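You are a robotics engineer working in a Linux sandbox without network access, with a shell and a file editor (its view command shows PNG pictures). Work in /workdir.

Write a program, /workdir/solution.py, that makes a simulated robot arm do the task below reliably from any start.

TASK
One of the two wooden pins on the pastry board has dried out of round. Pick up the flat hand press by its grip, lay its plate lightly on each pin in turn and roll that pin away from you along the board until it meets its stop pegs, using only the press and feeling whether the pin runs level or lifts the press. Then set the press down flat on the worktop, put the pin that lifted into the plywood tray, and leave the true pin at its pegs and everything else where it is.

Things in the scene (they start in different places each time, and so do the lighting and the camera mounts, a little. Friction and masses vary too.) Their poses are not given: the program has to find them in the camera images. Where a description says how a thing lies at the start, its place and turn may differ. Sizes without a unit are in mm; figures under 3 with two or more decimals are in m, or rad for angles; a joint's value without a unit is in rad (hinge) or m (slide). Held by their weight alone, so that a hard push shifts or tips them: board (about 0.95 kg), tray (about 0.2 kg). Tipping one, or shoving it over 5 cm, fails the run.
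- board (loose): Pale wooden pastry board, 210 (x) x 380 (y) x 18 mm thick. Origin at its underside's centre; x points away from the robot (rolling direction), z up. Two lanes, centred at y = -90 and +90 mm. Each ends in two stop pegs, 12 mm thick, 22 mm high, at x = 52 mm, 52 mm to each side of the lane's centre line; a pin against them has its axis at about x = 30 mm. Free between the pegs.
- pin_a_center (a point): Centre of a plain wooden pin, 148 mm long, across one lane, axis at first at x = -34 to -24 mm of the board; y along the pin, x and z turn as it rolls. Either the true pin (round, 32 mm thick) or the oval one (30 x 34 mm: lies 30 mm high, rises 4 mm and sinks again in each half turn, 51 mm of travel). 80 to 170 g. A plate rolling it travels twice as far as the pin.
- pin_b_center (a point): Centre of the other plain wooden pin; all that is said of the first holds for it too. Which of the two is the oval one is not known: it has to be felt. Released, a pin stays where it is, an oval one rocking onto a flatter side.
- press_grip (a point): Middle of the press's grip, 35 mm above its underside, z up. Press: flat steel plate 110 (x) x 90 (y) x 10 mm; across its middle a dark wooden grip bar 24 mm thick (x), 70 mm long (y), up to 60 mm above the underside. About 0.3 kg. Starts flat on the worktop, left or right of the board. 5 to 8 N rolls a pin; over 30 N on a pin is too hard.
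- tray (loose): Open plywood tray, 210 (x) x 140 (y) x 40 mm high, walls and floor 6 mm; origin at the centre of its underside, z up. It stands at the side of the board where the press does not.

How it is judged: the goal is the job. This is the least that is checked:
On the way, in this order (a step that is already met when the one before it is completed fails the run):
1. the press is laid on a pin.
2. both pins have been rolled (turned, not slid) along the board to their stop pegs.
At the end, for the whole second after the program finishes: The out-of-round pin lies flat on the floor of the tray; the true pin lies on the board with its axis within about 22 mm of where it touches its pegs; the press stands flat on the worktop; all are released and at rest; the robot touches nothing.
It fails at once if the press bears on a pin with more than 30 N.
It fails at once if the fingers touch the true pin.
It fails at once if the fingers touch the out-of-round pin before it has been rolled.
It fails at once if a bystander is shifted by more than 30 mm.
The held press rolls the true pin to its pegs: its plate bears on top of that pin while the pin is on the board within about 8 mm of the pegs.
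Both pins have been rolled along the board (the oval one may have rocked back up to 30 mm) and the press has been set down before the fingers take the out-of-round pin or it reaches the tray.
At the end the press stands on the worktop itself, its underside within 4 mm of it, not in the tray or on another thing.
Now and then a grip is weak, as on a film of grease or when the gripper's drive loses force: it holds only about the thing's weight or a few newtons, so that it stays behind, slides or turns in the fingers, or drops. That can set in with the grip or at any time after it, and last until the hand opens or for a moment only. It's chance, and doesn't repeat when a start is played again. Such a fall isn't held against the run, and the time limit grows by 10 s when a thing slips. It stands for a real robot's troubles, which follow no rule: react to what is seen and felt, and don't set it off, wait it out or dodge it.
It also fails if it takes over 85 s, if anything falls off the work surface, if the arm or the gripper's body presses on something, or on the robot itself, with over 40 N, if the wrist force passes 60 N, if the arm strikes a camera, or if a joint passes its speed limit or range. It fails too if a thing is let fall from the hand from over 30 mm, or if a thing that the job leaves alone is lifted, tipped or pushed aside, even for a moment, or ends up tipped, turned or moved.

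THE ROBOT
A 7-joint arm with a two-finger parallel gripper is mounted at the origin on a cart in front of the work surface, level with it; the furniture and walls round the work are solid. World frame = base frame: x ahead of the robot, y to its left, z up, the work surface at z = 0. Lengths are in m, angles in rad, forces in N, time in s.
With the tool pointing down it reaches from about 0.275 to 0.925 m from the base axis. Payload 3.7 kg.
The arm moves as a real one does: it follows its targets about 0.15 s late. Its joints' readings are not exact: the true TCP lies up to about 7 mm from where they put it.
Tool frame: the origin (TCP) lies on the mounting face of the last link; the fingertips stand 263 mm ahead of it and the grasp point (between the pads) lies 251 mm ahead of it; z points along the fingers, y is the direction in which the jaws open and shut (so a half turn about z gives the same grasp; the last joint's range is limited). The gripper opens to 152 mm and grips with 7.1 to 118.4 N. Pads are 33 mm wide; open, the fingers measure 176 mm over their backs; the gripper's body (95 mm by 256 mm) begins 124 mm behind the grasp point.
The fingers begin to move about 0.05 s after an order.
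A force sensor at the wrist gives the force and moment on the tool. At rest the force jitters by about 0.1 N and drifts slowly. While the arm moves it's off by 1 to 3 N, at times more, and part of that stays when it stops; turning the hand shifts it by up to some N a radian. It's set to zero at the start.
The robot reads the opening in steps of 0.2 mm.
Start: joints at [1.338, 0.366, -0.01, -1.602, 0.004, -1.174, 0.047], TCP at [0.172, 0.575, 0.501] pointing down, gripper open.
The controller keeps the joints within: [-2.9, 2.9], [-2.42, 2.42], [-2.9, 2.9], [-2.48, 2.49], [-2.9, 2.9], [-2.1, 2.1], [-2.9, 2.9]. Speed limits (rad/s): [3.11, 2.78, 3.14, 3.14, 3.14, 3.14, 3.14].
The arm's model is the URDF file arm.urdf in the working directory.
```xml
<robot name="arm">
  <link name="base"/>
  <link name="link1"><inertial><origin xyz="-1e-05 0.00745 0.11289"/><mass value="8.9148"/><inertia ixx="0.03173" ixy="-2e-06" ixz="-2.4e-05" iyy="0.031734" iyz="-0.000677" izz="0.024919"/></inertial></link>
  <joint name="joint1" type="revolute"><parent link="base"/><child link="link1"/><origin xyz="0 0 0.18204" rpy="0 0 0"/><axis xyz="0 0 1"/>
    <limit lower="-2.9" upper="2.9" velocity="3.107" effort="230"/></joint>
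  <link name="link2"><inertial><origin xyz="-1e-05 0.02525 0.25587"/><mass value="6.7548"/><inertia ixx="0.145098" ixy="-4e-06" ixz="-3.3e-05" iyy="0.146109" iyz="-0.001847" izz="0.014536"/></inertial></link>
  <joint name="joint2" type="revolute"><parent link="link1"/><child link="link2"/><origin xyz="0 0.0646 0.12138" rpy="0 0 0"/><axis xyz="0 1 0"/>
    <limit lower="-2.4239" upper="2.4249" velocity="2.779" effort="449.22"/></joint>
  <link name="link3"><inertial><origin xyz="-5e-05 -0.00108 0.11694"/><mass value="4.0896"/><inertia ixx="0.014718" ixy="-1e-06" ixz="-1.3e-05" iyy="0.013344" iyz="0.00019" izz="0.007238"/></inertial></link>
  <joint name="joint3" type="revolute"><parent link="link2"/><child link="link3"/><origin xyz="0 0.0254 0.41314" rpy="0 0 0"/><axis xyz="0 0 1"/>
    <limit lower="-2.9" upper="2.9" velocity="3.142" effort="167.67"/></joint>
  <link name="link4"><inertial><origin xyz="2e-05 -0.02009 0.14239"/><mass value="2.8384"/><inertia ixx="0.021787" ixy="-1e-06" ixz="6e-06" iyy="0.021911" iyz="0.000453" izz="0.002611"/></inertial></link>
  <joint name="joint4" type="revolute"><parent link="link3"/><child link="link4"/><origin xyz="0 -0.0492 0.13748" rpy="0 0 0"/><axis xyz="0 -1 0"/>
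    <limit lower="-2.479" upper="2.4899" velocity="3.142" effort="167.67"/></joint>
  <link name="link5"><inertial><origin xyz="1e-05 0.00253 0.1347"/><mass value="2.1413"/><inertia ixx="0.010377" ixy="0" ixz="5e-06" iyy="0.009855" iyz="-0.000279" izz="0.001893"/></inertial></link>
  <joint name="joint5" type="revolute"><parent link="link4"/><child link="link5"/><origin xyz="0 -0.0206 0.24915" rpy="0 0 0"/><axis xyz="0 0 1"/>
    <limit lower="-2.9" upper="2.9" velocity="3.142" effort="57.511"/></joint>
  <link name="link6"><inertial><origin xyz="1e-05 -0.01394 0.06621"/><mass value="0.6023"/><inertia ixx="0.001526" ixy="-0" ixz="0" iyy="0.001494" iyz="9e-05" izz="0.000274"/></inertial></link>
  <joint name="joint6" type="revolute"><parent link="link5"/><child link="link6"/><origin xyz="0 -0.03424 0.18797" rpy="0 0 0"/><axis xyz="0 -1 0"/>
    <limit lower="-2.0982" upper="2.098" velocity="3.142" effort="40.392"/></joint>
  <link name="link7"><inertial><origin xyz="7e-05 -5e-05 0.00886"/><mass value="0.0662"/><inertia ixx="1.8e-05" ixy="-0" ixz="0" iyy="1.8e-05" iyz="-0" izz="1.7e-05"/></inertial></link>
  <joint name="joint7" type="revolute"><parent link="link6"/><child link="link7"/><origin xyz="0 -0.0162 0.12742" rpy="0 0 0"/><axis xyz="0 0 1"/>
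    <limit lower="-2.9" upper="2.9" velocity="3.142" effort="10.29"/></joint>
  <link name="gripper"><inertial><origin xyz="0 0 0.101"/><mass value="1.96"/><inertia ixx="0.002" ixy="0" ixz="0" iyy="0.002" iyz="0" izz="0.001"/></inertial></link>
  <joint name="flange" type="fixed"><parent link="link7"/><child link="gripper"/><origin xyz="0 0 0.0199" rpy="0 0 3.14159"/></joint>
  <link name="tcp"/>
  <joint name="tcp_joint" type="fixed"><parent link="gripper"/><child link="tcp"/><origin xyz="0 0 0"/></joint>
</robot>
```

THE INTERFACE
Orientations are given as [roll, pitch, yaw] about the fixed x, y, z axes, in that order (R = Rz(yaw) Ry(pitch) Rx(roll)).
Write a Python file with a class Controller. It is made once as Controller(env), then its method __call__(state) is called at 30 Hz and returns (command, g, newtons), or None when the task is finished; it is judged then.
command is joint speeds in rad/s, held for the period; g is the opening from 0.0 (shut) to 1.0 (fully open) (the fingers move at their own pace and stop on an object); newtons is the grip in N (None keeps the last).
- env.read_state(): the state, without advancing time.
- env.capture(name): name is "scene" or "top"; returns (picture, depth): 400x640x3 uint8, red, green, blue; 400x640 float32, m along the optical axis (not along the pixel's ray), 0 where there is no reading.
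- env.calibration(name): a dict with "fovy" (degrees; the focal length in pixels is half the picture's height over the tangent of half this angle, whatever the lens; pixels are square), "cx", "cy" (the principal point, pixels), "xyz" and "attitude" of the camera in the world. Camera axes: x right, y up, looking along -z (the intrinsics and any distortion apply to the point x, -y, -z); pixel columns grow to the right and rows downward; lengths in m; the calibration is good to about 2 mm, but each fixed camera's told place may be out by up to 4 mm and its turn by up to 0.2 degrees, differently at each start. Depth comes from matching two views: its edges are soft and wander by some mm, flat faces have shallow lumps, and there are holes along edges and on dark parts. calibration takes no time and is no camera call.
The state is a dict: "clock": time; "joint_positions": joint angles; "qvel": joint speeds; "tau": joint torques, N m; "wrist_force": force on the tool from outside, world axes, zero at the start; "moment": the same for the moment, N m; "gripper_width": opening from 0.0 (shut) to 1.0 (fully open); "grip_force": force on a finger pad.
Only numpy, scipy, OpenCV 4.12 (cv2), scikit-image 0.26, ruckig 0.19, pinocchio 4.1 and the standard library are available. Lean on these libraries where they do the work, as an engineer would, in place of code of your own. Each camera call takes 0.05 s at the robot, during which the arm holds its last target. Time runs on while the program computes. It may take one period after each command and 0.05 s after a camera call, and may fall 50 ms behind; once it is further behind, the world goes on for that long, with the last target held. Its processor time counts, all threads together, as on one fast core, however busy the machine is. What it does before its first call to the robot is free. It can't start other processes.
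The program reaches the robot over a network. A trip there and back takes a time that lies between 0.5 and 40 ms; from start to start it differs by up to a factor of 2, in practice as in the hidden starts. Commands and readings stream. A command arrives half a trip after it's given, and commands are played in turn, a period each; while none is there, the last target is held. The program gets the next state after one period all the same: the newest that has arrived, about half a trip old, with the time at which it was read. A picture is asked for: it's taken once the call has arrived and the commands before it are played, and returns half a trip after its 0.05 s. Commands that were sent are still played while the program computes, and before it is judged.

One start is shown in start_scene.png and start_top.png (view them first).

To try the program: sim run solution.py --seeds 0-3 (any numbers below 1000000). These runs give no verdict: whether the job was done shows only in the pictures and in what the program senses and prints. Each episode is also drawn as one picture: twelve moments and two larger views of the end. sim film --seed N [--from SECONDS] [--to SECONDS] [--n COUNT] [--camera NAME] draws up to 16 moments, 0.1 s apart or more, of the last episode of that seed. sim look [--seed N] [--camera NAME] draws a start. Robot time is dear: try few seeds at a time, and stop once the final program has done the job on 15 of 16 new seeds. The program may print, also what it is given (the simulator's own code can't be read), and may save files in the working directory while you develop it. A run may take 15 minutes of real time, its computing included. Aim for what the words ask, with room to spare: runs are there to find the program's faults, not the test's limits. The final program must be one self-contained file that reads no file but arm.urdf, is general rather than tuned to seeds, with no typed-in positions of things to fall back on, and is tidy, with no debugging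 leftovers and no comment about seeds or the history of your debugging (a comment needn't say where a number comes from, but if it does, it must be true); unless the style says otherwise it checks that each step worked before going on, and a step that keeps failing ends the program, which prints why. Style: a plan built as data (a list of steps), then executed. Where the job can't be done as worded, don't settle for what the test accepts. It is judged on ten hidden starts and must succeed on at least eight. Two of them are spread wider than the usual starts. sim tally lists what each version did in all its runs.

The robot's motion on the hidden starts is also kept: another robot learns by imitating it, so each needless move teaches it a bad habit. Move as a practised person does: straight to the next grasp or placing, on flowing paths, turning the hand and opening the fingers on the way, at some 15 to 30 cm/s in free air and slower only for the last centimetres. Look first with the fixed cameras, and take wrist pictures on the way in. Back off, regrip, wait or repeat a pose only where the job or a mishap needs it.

View /workdir/start_scene.png

View /workdir/start_top.png

```bash
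cd /workdir; ls -la; sim --help; sim run --help; sim look --help; sim film --help; nproc; python3 -V
```

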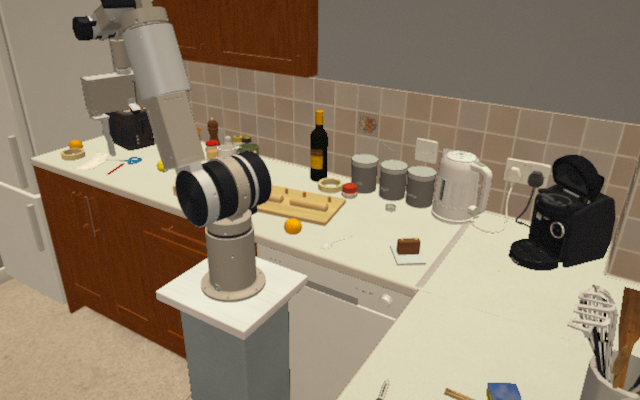

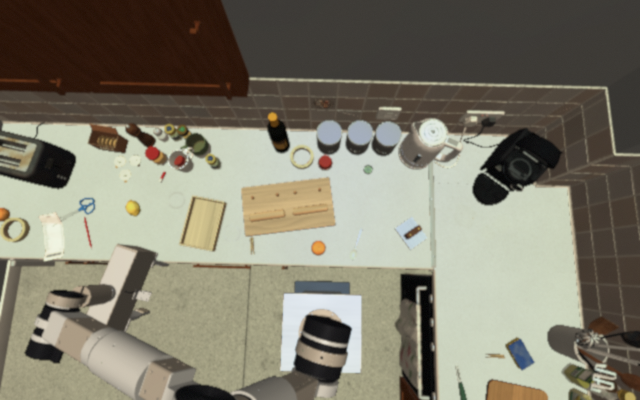

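```text
total 696
drwxr-xr-x  3 agent agent   4096 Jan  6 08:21 .
drwxr-xr-x 23 root  root    4096 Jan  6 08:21 ..
-rw-r--r--  1 agent agent   3480 Jan  1  1970 arm.urdf
drwxr-xr-x  2 agent agent   4096 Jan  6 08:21 pics
-rw-r--r--  1 agent agent 380995 Jan  1  1970 start_scene.png
-rw-r--r--  1 agent agent 311194 Jan  1  1970 start_top.png
usage: sim [-h] {run,look,film,tally} ...

positional arguments:
  {run,look,film,tally}

options:
  -h, --help            show this help message and exit
usage: sim run [-h] [--seeds SEEDS] [--film] program

positional arguments:
  program

options:
  -h, --help     show this help message and exit
  --seeds SEEDS
  --film
usage: sim look [-h] [--seed SEED] [--camera CAMERA]

options:
  -h, --help       show this help message and exit
  --seed SEED
  --camera CAMERA
usage: sim film [-h] [--seed SEED] [--from START] [--to STOP] [--n N]
                [--camera CAMERA]

options:
  -h, --help       show this help message and exit
  --seed SEED
  --from START
  --to STOP
  --n N
  --camera CAMERA
4
Python 3.13.15
```

```bash
cd /workdir; cat arm.urdf | head -5; ls pics; for s in 1 2 3; do sim look --seed $s --camera top; done; sim look --seed 1; ls pics; sim tally
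```

```text
<robot name="arm">
  <link name="base"/>
  <link name="link1"><inertial><origin xyz="-1e-05 0.00745 0.11289"/><mass value="8.9148"/><inertia ixx="0.03173" ixy="-2e-06" ixz="-2.4e-05" iyy="0.031734" iyz="-0.000677" izz="0.024919"/></inertial></link>
  <joint name="joint1" type="revolute"><parent link="base"/><child link="link1"/><origin xyz="0 0 0.18204" rpy="0 0 0"/><axis xyz="0 0 1"/>
    <limit lower="-2.9" upper="2.9" velocity="3.107" effort="230"/></joint>
picture: /workdir/pics/look_1.png
picture: /workdir/pics/look_2.png
picture: /workdir/pics/look_3.png
picture: /workdir/pics/look_4.png
look_1.png
look_2.png
look_3.png
look_4.png
no runs yet
```

View /workdir/pics/look_1.png

View /workdir/pics/look_2.png

View /workdir/pics/look_3.png

View /workdir/pics/look_4.png

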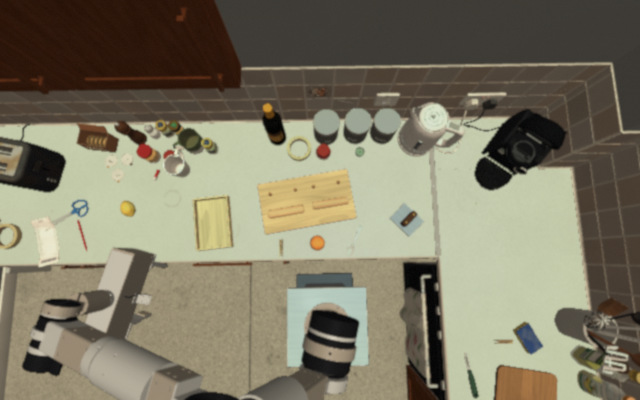

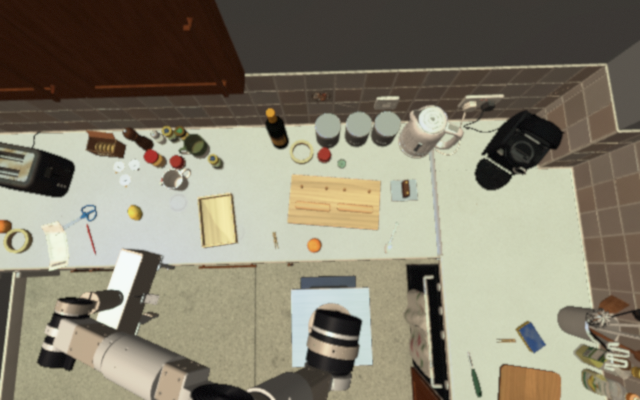

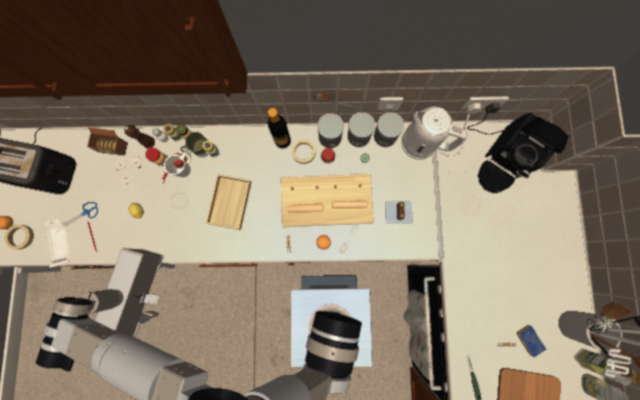

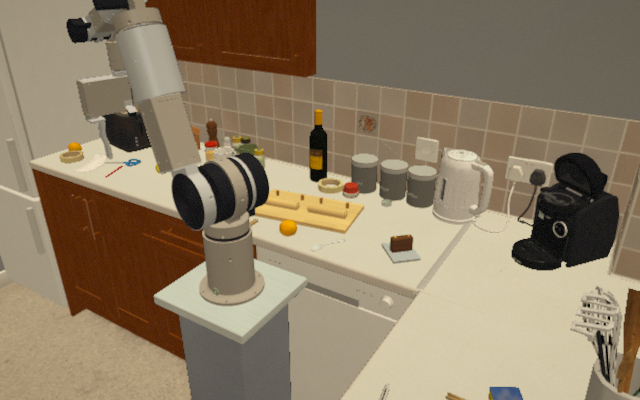

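```bash
cd /workdir; mkdir -p data; cat > probe.py <<'E'
import numpy as np, pickle, time, os, glob
class Controller:
    def __init__(s, env):
        s.env=env
        d={'state':env.read_state()}
        for n in ('top','scene'):
            d[n+'_cal']=env.calibration(n)
            d[n]=[env.capture(n) for _ in range(3)]
        d['state2']=env.read_state()
        k=int(time.time()*1000)
        pickle.dump(d,open(f'data/cap_{k}_{os.getpid()}.pkl','wb'))
        print(k,d['state'],d['state2']['clock'],d['top_cal'],d['scene_cal'])
    def __call__(s,st): return None
E
time sim run probe.py --seeds 0-7; ls data pics
```

```text
seed 0: ran (1.74 s)
  peaks (forces smoothed over 0.04 s; joint_speed as a share of its limit): {'wrist_N': 0.03, 'joint_speed': 0.0}
  printed:
    1799223772003 {'clock': 0.0, 'joint_positions': array([ 1.33779782,  0.36685558, -0.00999907, -1.60257558,  0.00403309,
           -1.17370663,  0.04680477]), 'qvel': array([-3.21157091e-03, -1.23448175e-03, -2.88242098e-03, -6.45292138e-05,
            1.53755146e-03,  4.61132080e-03,  2.44282120e-05]), 'tau': array([-9.13568046e-03, -6.64501151e+01, -2.44525690e+00,  2.87284180e+01,
           -1.16638962e+00,  3.59015994e-06,  4.62523422e-03]), 'wrist_force': array([0., 0., 0.]), 'moment': array([-0.00197721, -0.00127893, -0.00297403]), 'grip_force': 0.0, 'gripper_width': 0.9998229275970619} 0.4333 {'fovy': 60.929353510651985, 'cx': 322.7505660288338, 'cy': 207.14799862981656, 'xyz': array([0.26765402, 0.0347127 , 1.40080258]), 'attitude': array([ 0.16827303, -0.00233519, -1.56676817])} {'fovy': 43.05314056339067, 'cx': 316.8523945343854, 'cy': 202.13886103843848, 'xyz': array([-0.89946586, -0.86043442,  0.84184632]), 'attitude': array([ 1.11645515,  0.02817608, -1.02362856])}
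seed 1: ran (1.78 s)
  peaks (forces smoothed over 0.04 s; joint_speed as a share of its limit): {'wrist_N': 0.03, 'joint_speed': 0.0}
  printed:
    1799223770982 {'clock': 0.0, 'joint_positions': array([ 1.33780089,  0.36685839, -0.01000335, -1.60257863,  0.00403396,
           -1.17369852,  0.04679871]), 'qvel': array([-2.75925093e-03, -8.57509300e-05,  3.01897174e-03,  2.61137364e-03,
            1.92582598e-03,  2.26342694e-03,  9.10605511e-04]), 'tau': array([-8.46669218e-03, -6.64451371e+01, -2.44286384e+00,  2.87343436e+01,
           -1.16195537e+00,  1.91545566e-03,  4.54729357e-03]), 'wrist_force': array([0., 0., 0.]), 'moment': array([ 0.0029348 , -0.0067147 ,  0.00198661]), 'grip_force': 0.0, 'gripper_width': 0.9998229275970619} 0.4667 {'fovy': 60.929353510651985, 'cx': 322.7505660288338, 'cy': 207.14799862981656, 'xyz': array([0.2699038 , 0.02326713, 1.39790681]), 'attitude': array([ 0.14457414, -0.00483311, -1.58999554])} {'fovy': 43.05314056339067, 'cx': 316.8523945343854, 'cy': 202.13886103843848, 'xyz': array([-0.88415999, -0.84263378,  0.84643088]), 'attitude': array([ 1.11892741,  0.00351475, -1.01225611])}
seed 2: ran (1.84 s)
  peaks (forces smoothed over 0.04 s; joint_speed as a share of its limit): {'wrist_N': 0.03, 'joint_speed': 0.0}
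  printed:
    1799223771107 {'clock': 0.0, 'joint_positions': array([ 1.33780502,  0.36685849, -0.01000137, -1.60257586,  0.00403062,
           -1.17369606,  0.04680076]), 'qvel': array([ 1.80979974e-03,  1.14838807e-03,  1.53297460e-03, -2.31955024e-03,
            1.54398363e-03,  6.85146718e-04, -4.55433848e-05]), 'tau': array([-9.22548383e-03, -6.64497063e+01, -2.45030372e+00,  2.87283637e+01,
           -1.16502587e+00,  3.41433703e-04, -7.59160511e-04]), 'wrist_force': array([0., 0., 0.]), 'moment': array([ 0.00073912,  0.00385604, -0.00210014]), 'grip_force': 0.0, 'gripper_width': 0.9998229275970619} 0.525 {'fovy': 60.929353510651985, 'cx': 322.7505660288338, 'cy': 207.14799862981656, 'xyz': array([0.25442244, 0.01669903, 1.42454129]), 'attitude': array([ 0.16301864,  0.00702622, -1.5995794 ])} {'fovy': 43.05314056339067, 'cx': 316.8523945343854, 'cy': 202.13886103843848, 'xyz': array([-0.90348992, -0.86234585,  0.85242142]), 'attitude': array([ 1.11407127, -0.0035718 , -1.01002602])}
seed 3: ran (1.84 s)
  peaks (forces smoothed over 0.04 s; joint_speed as a share of its limit): {'wrist_N': 0.03, 'joint_speed': 0.0}
  printed:
    1799223771114 {'clock': 0.0, 'joint_positions': array([ 1.33780204,  0.36685794, -0.01000444, -1.60257621,  0.00403808,
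           -1.17370013,  0.04680172]), 'qvel': array([ 1.95205610e-04,  1.75886276e-03, -9.31126175e-04, -1.59936196e-03,
            4.54019682e-05, -1.96652105e-03, -4.48917059e-04]), 'tau': array([-4.17160950e-03, -6.64475806e+01, -2.44770481e+00,  2.87238176e+01,
           -1.16515529e+00,  3.23073653e-03,  5.58620429e-03]), 'wrist_force': array([0., 0., 0.]), 'moment': array([-0.00195324, -0.00271536, -0.00415225]), 'grip_force': 0.0, 'gripper_width': 0.9998229275970619} 0.525 {'fovy': 60.929353510651985, 'cx': 322.7505660288338, 'cy': 207.14799862981656, 'xyz': array([0.26990547, 0.0161484 , 1.41988011]), 'attitude': array([ 0.15140258,  0.00549956, -1.58324724])} {'fovy': 43.05314056339067, 'cx': 316.8523945343854, 'cy': 202.13886103843848, 'xyz': array([-0.89458771, -0.8511214 ,  0.85654064]), 'attitude': array([ 1.11785296, -0.02384822, -0.98948677])}
seed 4: ran (1.77 s)
  peaks (forces smoothed over 0.04 s; joint_speed as a share of its limit): {'wrist_N': 0.03, 'joint_speed': 0.0}
  printed:
    1799223776644 {'clock': 0.0, 'joint_positions': array([ 1.33780161,  0.36685852, -0.01000224, -1.60257375,  0.0040346 ,
           -1.17370034,  0.04679507]), 'qvel': array([-0.00101272, -0.00132703, -0.00174075,  0.00066497,  0.00123173,
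           -0.00070408, -0.00045694]), 'tau': array([-7.43907504e-03, -6.64537349e+01, -2.44952390e+00,  2.87292766e+01,
           -1.16741980e+00,  6.89474853e-03, -1.96505814e-03]), 'wrist_force': array([0., 0., 0.]), 'moment': array([ 0.00771246, -0.00553941,  0.0082823 ]), 'grip_force': 0.0, 'gripper_width': 0.9998229275970619} 0.4583 {'fovy': 60.929353510651985, 'cx': 322.7505660288338, 'cy': 207.14799862981656, 'xyz': array([0.271378  , 0.02275539, 1.39530746]), 'attitude': array([ 0.17126755, -0.00246865, -1.60155681])} {'fovy': 43.05314056339067, 'cx': 316.8523945343854, 'cy': 202.13886103843848, 'xyz': array([-0.88841021, -0.83905291,  0.86604395]), 'attitude': array([ 1.10002949, -0.00542382, -1.01553071])}
seed 5: ran (1.77 s)
  peaks (forces smoothed over 0.04 s; joint_speed as a share of its limit): {'wrist_N': 0.03, 'joint_speed': 0.0}
  printed:
    1799223776649 {'clock': 0.0, 'joint_positions': array([ 1.33780227,  0.36685526, -0.01000304, -1.60258089,  0.00403518,
           -1.1737042 ,  0.04679414]), 'qvel': array([-0.00163555, -0.00269532,  0.0006199 , -0.00011275,  0.00140883,
           -0.00398568, -0.00225032]), 'tau': array([-5.36280200e-03, -6.64549440e+01, -2.44496157e+00,  2.87215263e+01,
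           -1.16831808e+00, -8.94821720e-04,  6.65664329e-03]), 'wrist_force': array([0., 0., 0.]), 'moment': array([-0.00065179,  0.00174464,  0.00279668]), 'grip_force': 0.0, 'gripper_width': 0.9998229275970619} 0.4583 {'fovy': 60.929353510651985, 'cx': 322.7505660288338, 'cy': 207.14799862981656, 'xyz': array([0.24413788, 0.02268341, 1.42611914]), 'attitude': array([ 1.76508321e-01, -6.30372674e-04, -1.58953835e+00])} {'fovy': 43.05314056339067, 'cx': 316.8523945343854, 'cy': 202.13886103843848, 'xyz': array([-0.89540932, -0.83366669,  0.84516511]), 'attitude': array([ 1.13054453,  0.01222252, -1.02282447])}
seed 6: ran (1.78 s)
  peaks (forces smoothed over 0.04 s; joint_speed as a share of its limit): {'wrist_N': 0.03, 'joint_speed': 0.0}
  printed:
    1799223776911 {'clock': 0.0, 'joint_positions': array([ 1.33779755,  0.36685476, -0.01000315, -1.60257753,  0.0040296 ,
           -1.17369659,  0.04679945]), 'qvel': array([ 8.55163151e-05, -1.56917559e-03, -1.30777855e-03,  8.93768532e-04,
            6.74963513e-04, -8.93060791e-04, -1.64008785e-04]), 'tau': array([-3.21756726e-03, -6.64453951e+01, -2.44504446e+00,  2.87293110e+01,
           -1.17051769e+00,  2.89304310e-03,  1.07181514e-03]), 'wrist_force': array([0., 0., 0.]), 'moment': array([0.00339305, 0.00123477, 0.00157372]), 'grip_force': 0.0, 'gripper_width': 0.9998229275970619} 0.4667 {'fovy': 60.929353510651985, 'cx': 322.7505660288338, 'cy': 207.14799862981656, 'xyz': array([0.25291155, 0.00425606, 1.42190314]), 'attitude': array([ 0.15996406,  0.00177611, -1.54698892])} {'fovy': 43.05314056339067, 'cx': 316.8523945343854, 'cy': 202.13886103843848, 'xyz': array([-0.88234428, -0.83359822,  0.8681754 ]), 'attitude': array([ 1.11506167,  0.01933107, -1.02149067])}
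seed 7: ran (1.74 s)
  peaks (forces smoothed over 0.04 s; joint_speed as a share of its limit): {'wrist_N': 0.03, 'joint_speed': 0.0}
  printed:
    1799223777837 {'clock': 0.0, 'joint_positions': array([ 1.33779867,  0.36685862, -0.0100038 , -1.60258206,  0.00403462,
           -1.1737032 ,  0.04679929]), 'qvel': array([ 2.16245327e-05,  3.18074603e-04,  2.21766413e-03, -1.83724817e-03,
            1.18523639e-03,  1.12564531e-03, -1.61525888e-03]), 'tau': array([ 1.07849330e-03, -6.64531580e+01, -2.45332349e+00,  2.87339175e+01,
           -1.16778580e+00, -5.34816847e-03,  4.99109994e-03]), 'wrist_force': array([0., 0., 0.]), 'moment': array([-0.00414181,  0.00277371,  0.00751414]), 'grip_force': 0.0, 'gripper_width': 0.9998229275970619} 0.4333 {'fovy': 60.929353510651985, 'cx': 322.7505660288338, 'cy': 207.14799862981656, 'xyz': array([0.27112937, 0.03455219, 1.39298696]), 'attitude': array([ 0.14901457, -0.02587937, -1.58609307])} {'fovy': 43.05314056339067, 'cx': 316.8523945343854, 'cy': 202.13886103843848, 'xyz': array([-0.91212719, -0.85546936,  0.84140498]), 'attitude': array([ 1.1350177 ,  0.01276241, -1.03116353])}
8 run
data:
cap_1799223770982_992.pkl
cap_1799223771107_988.pkl
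cap_1799223771114_991.pkl
cap_1799223772003_989.pkl
cap_1799223776644_1020.pkl
cap_1799223776649_1023.pkl
cap_1799223776911_1026.pkl
cap_1799223777837_1029.pkl

pics:
look_1.png
look_2.png
look_3.png
look_4.png

real	0m12.078s
user	0m0.027s
sys	0m0.000s
```

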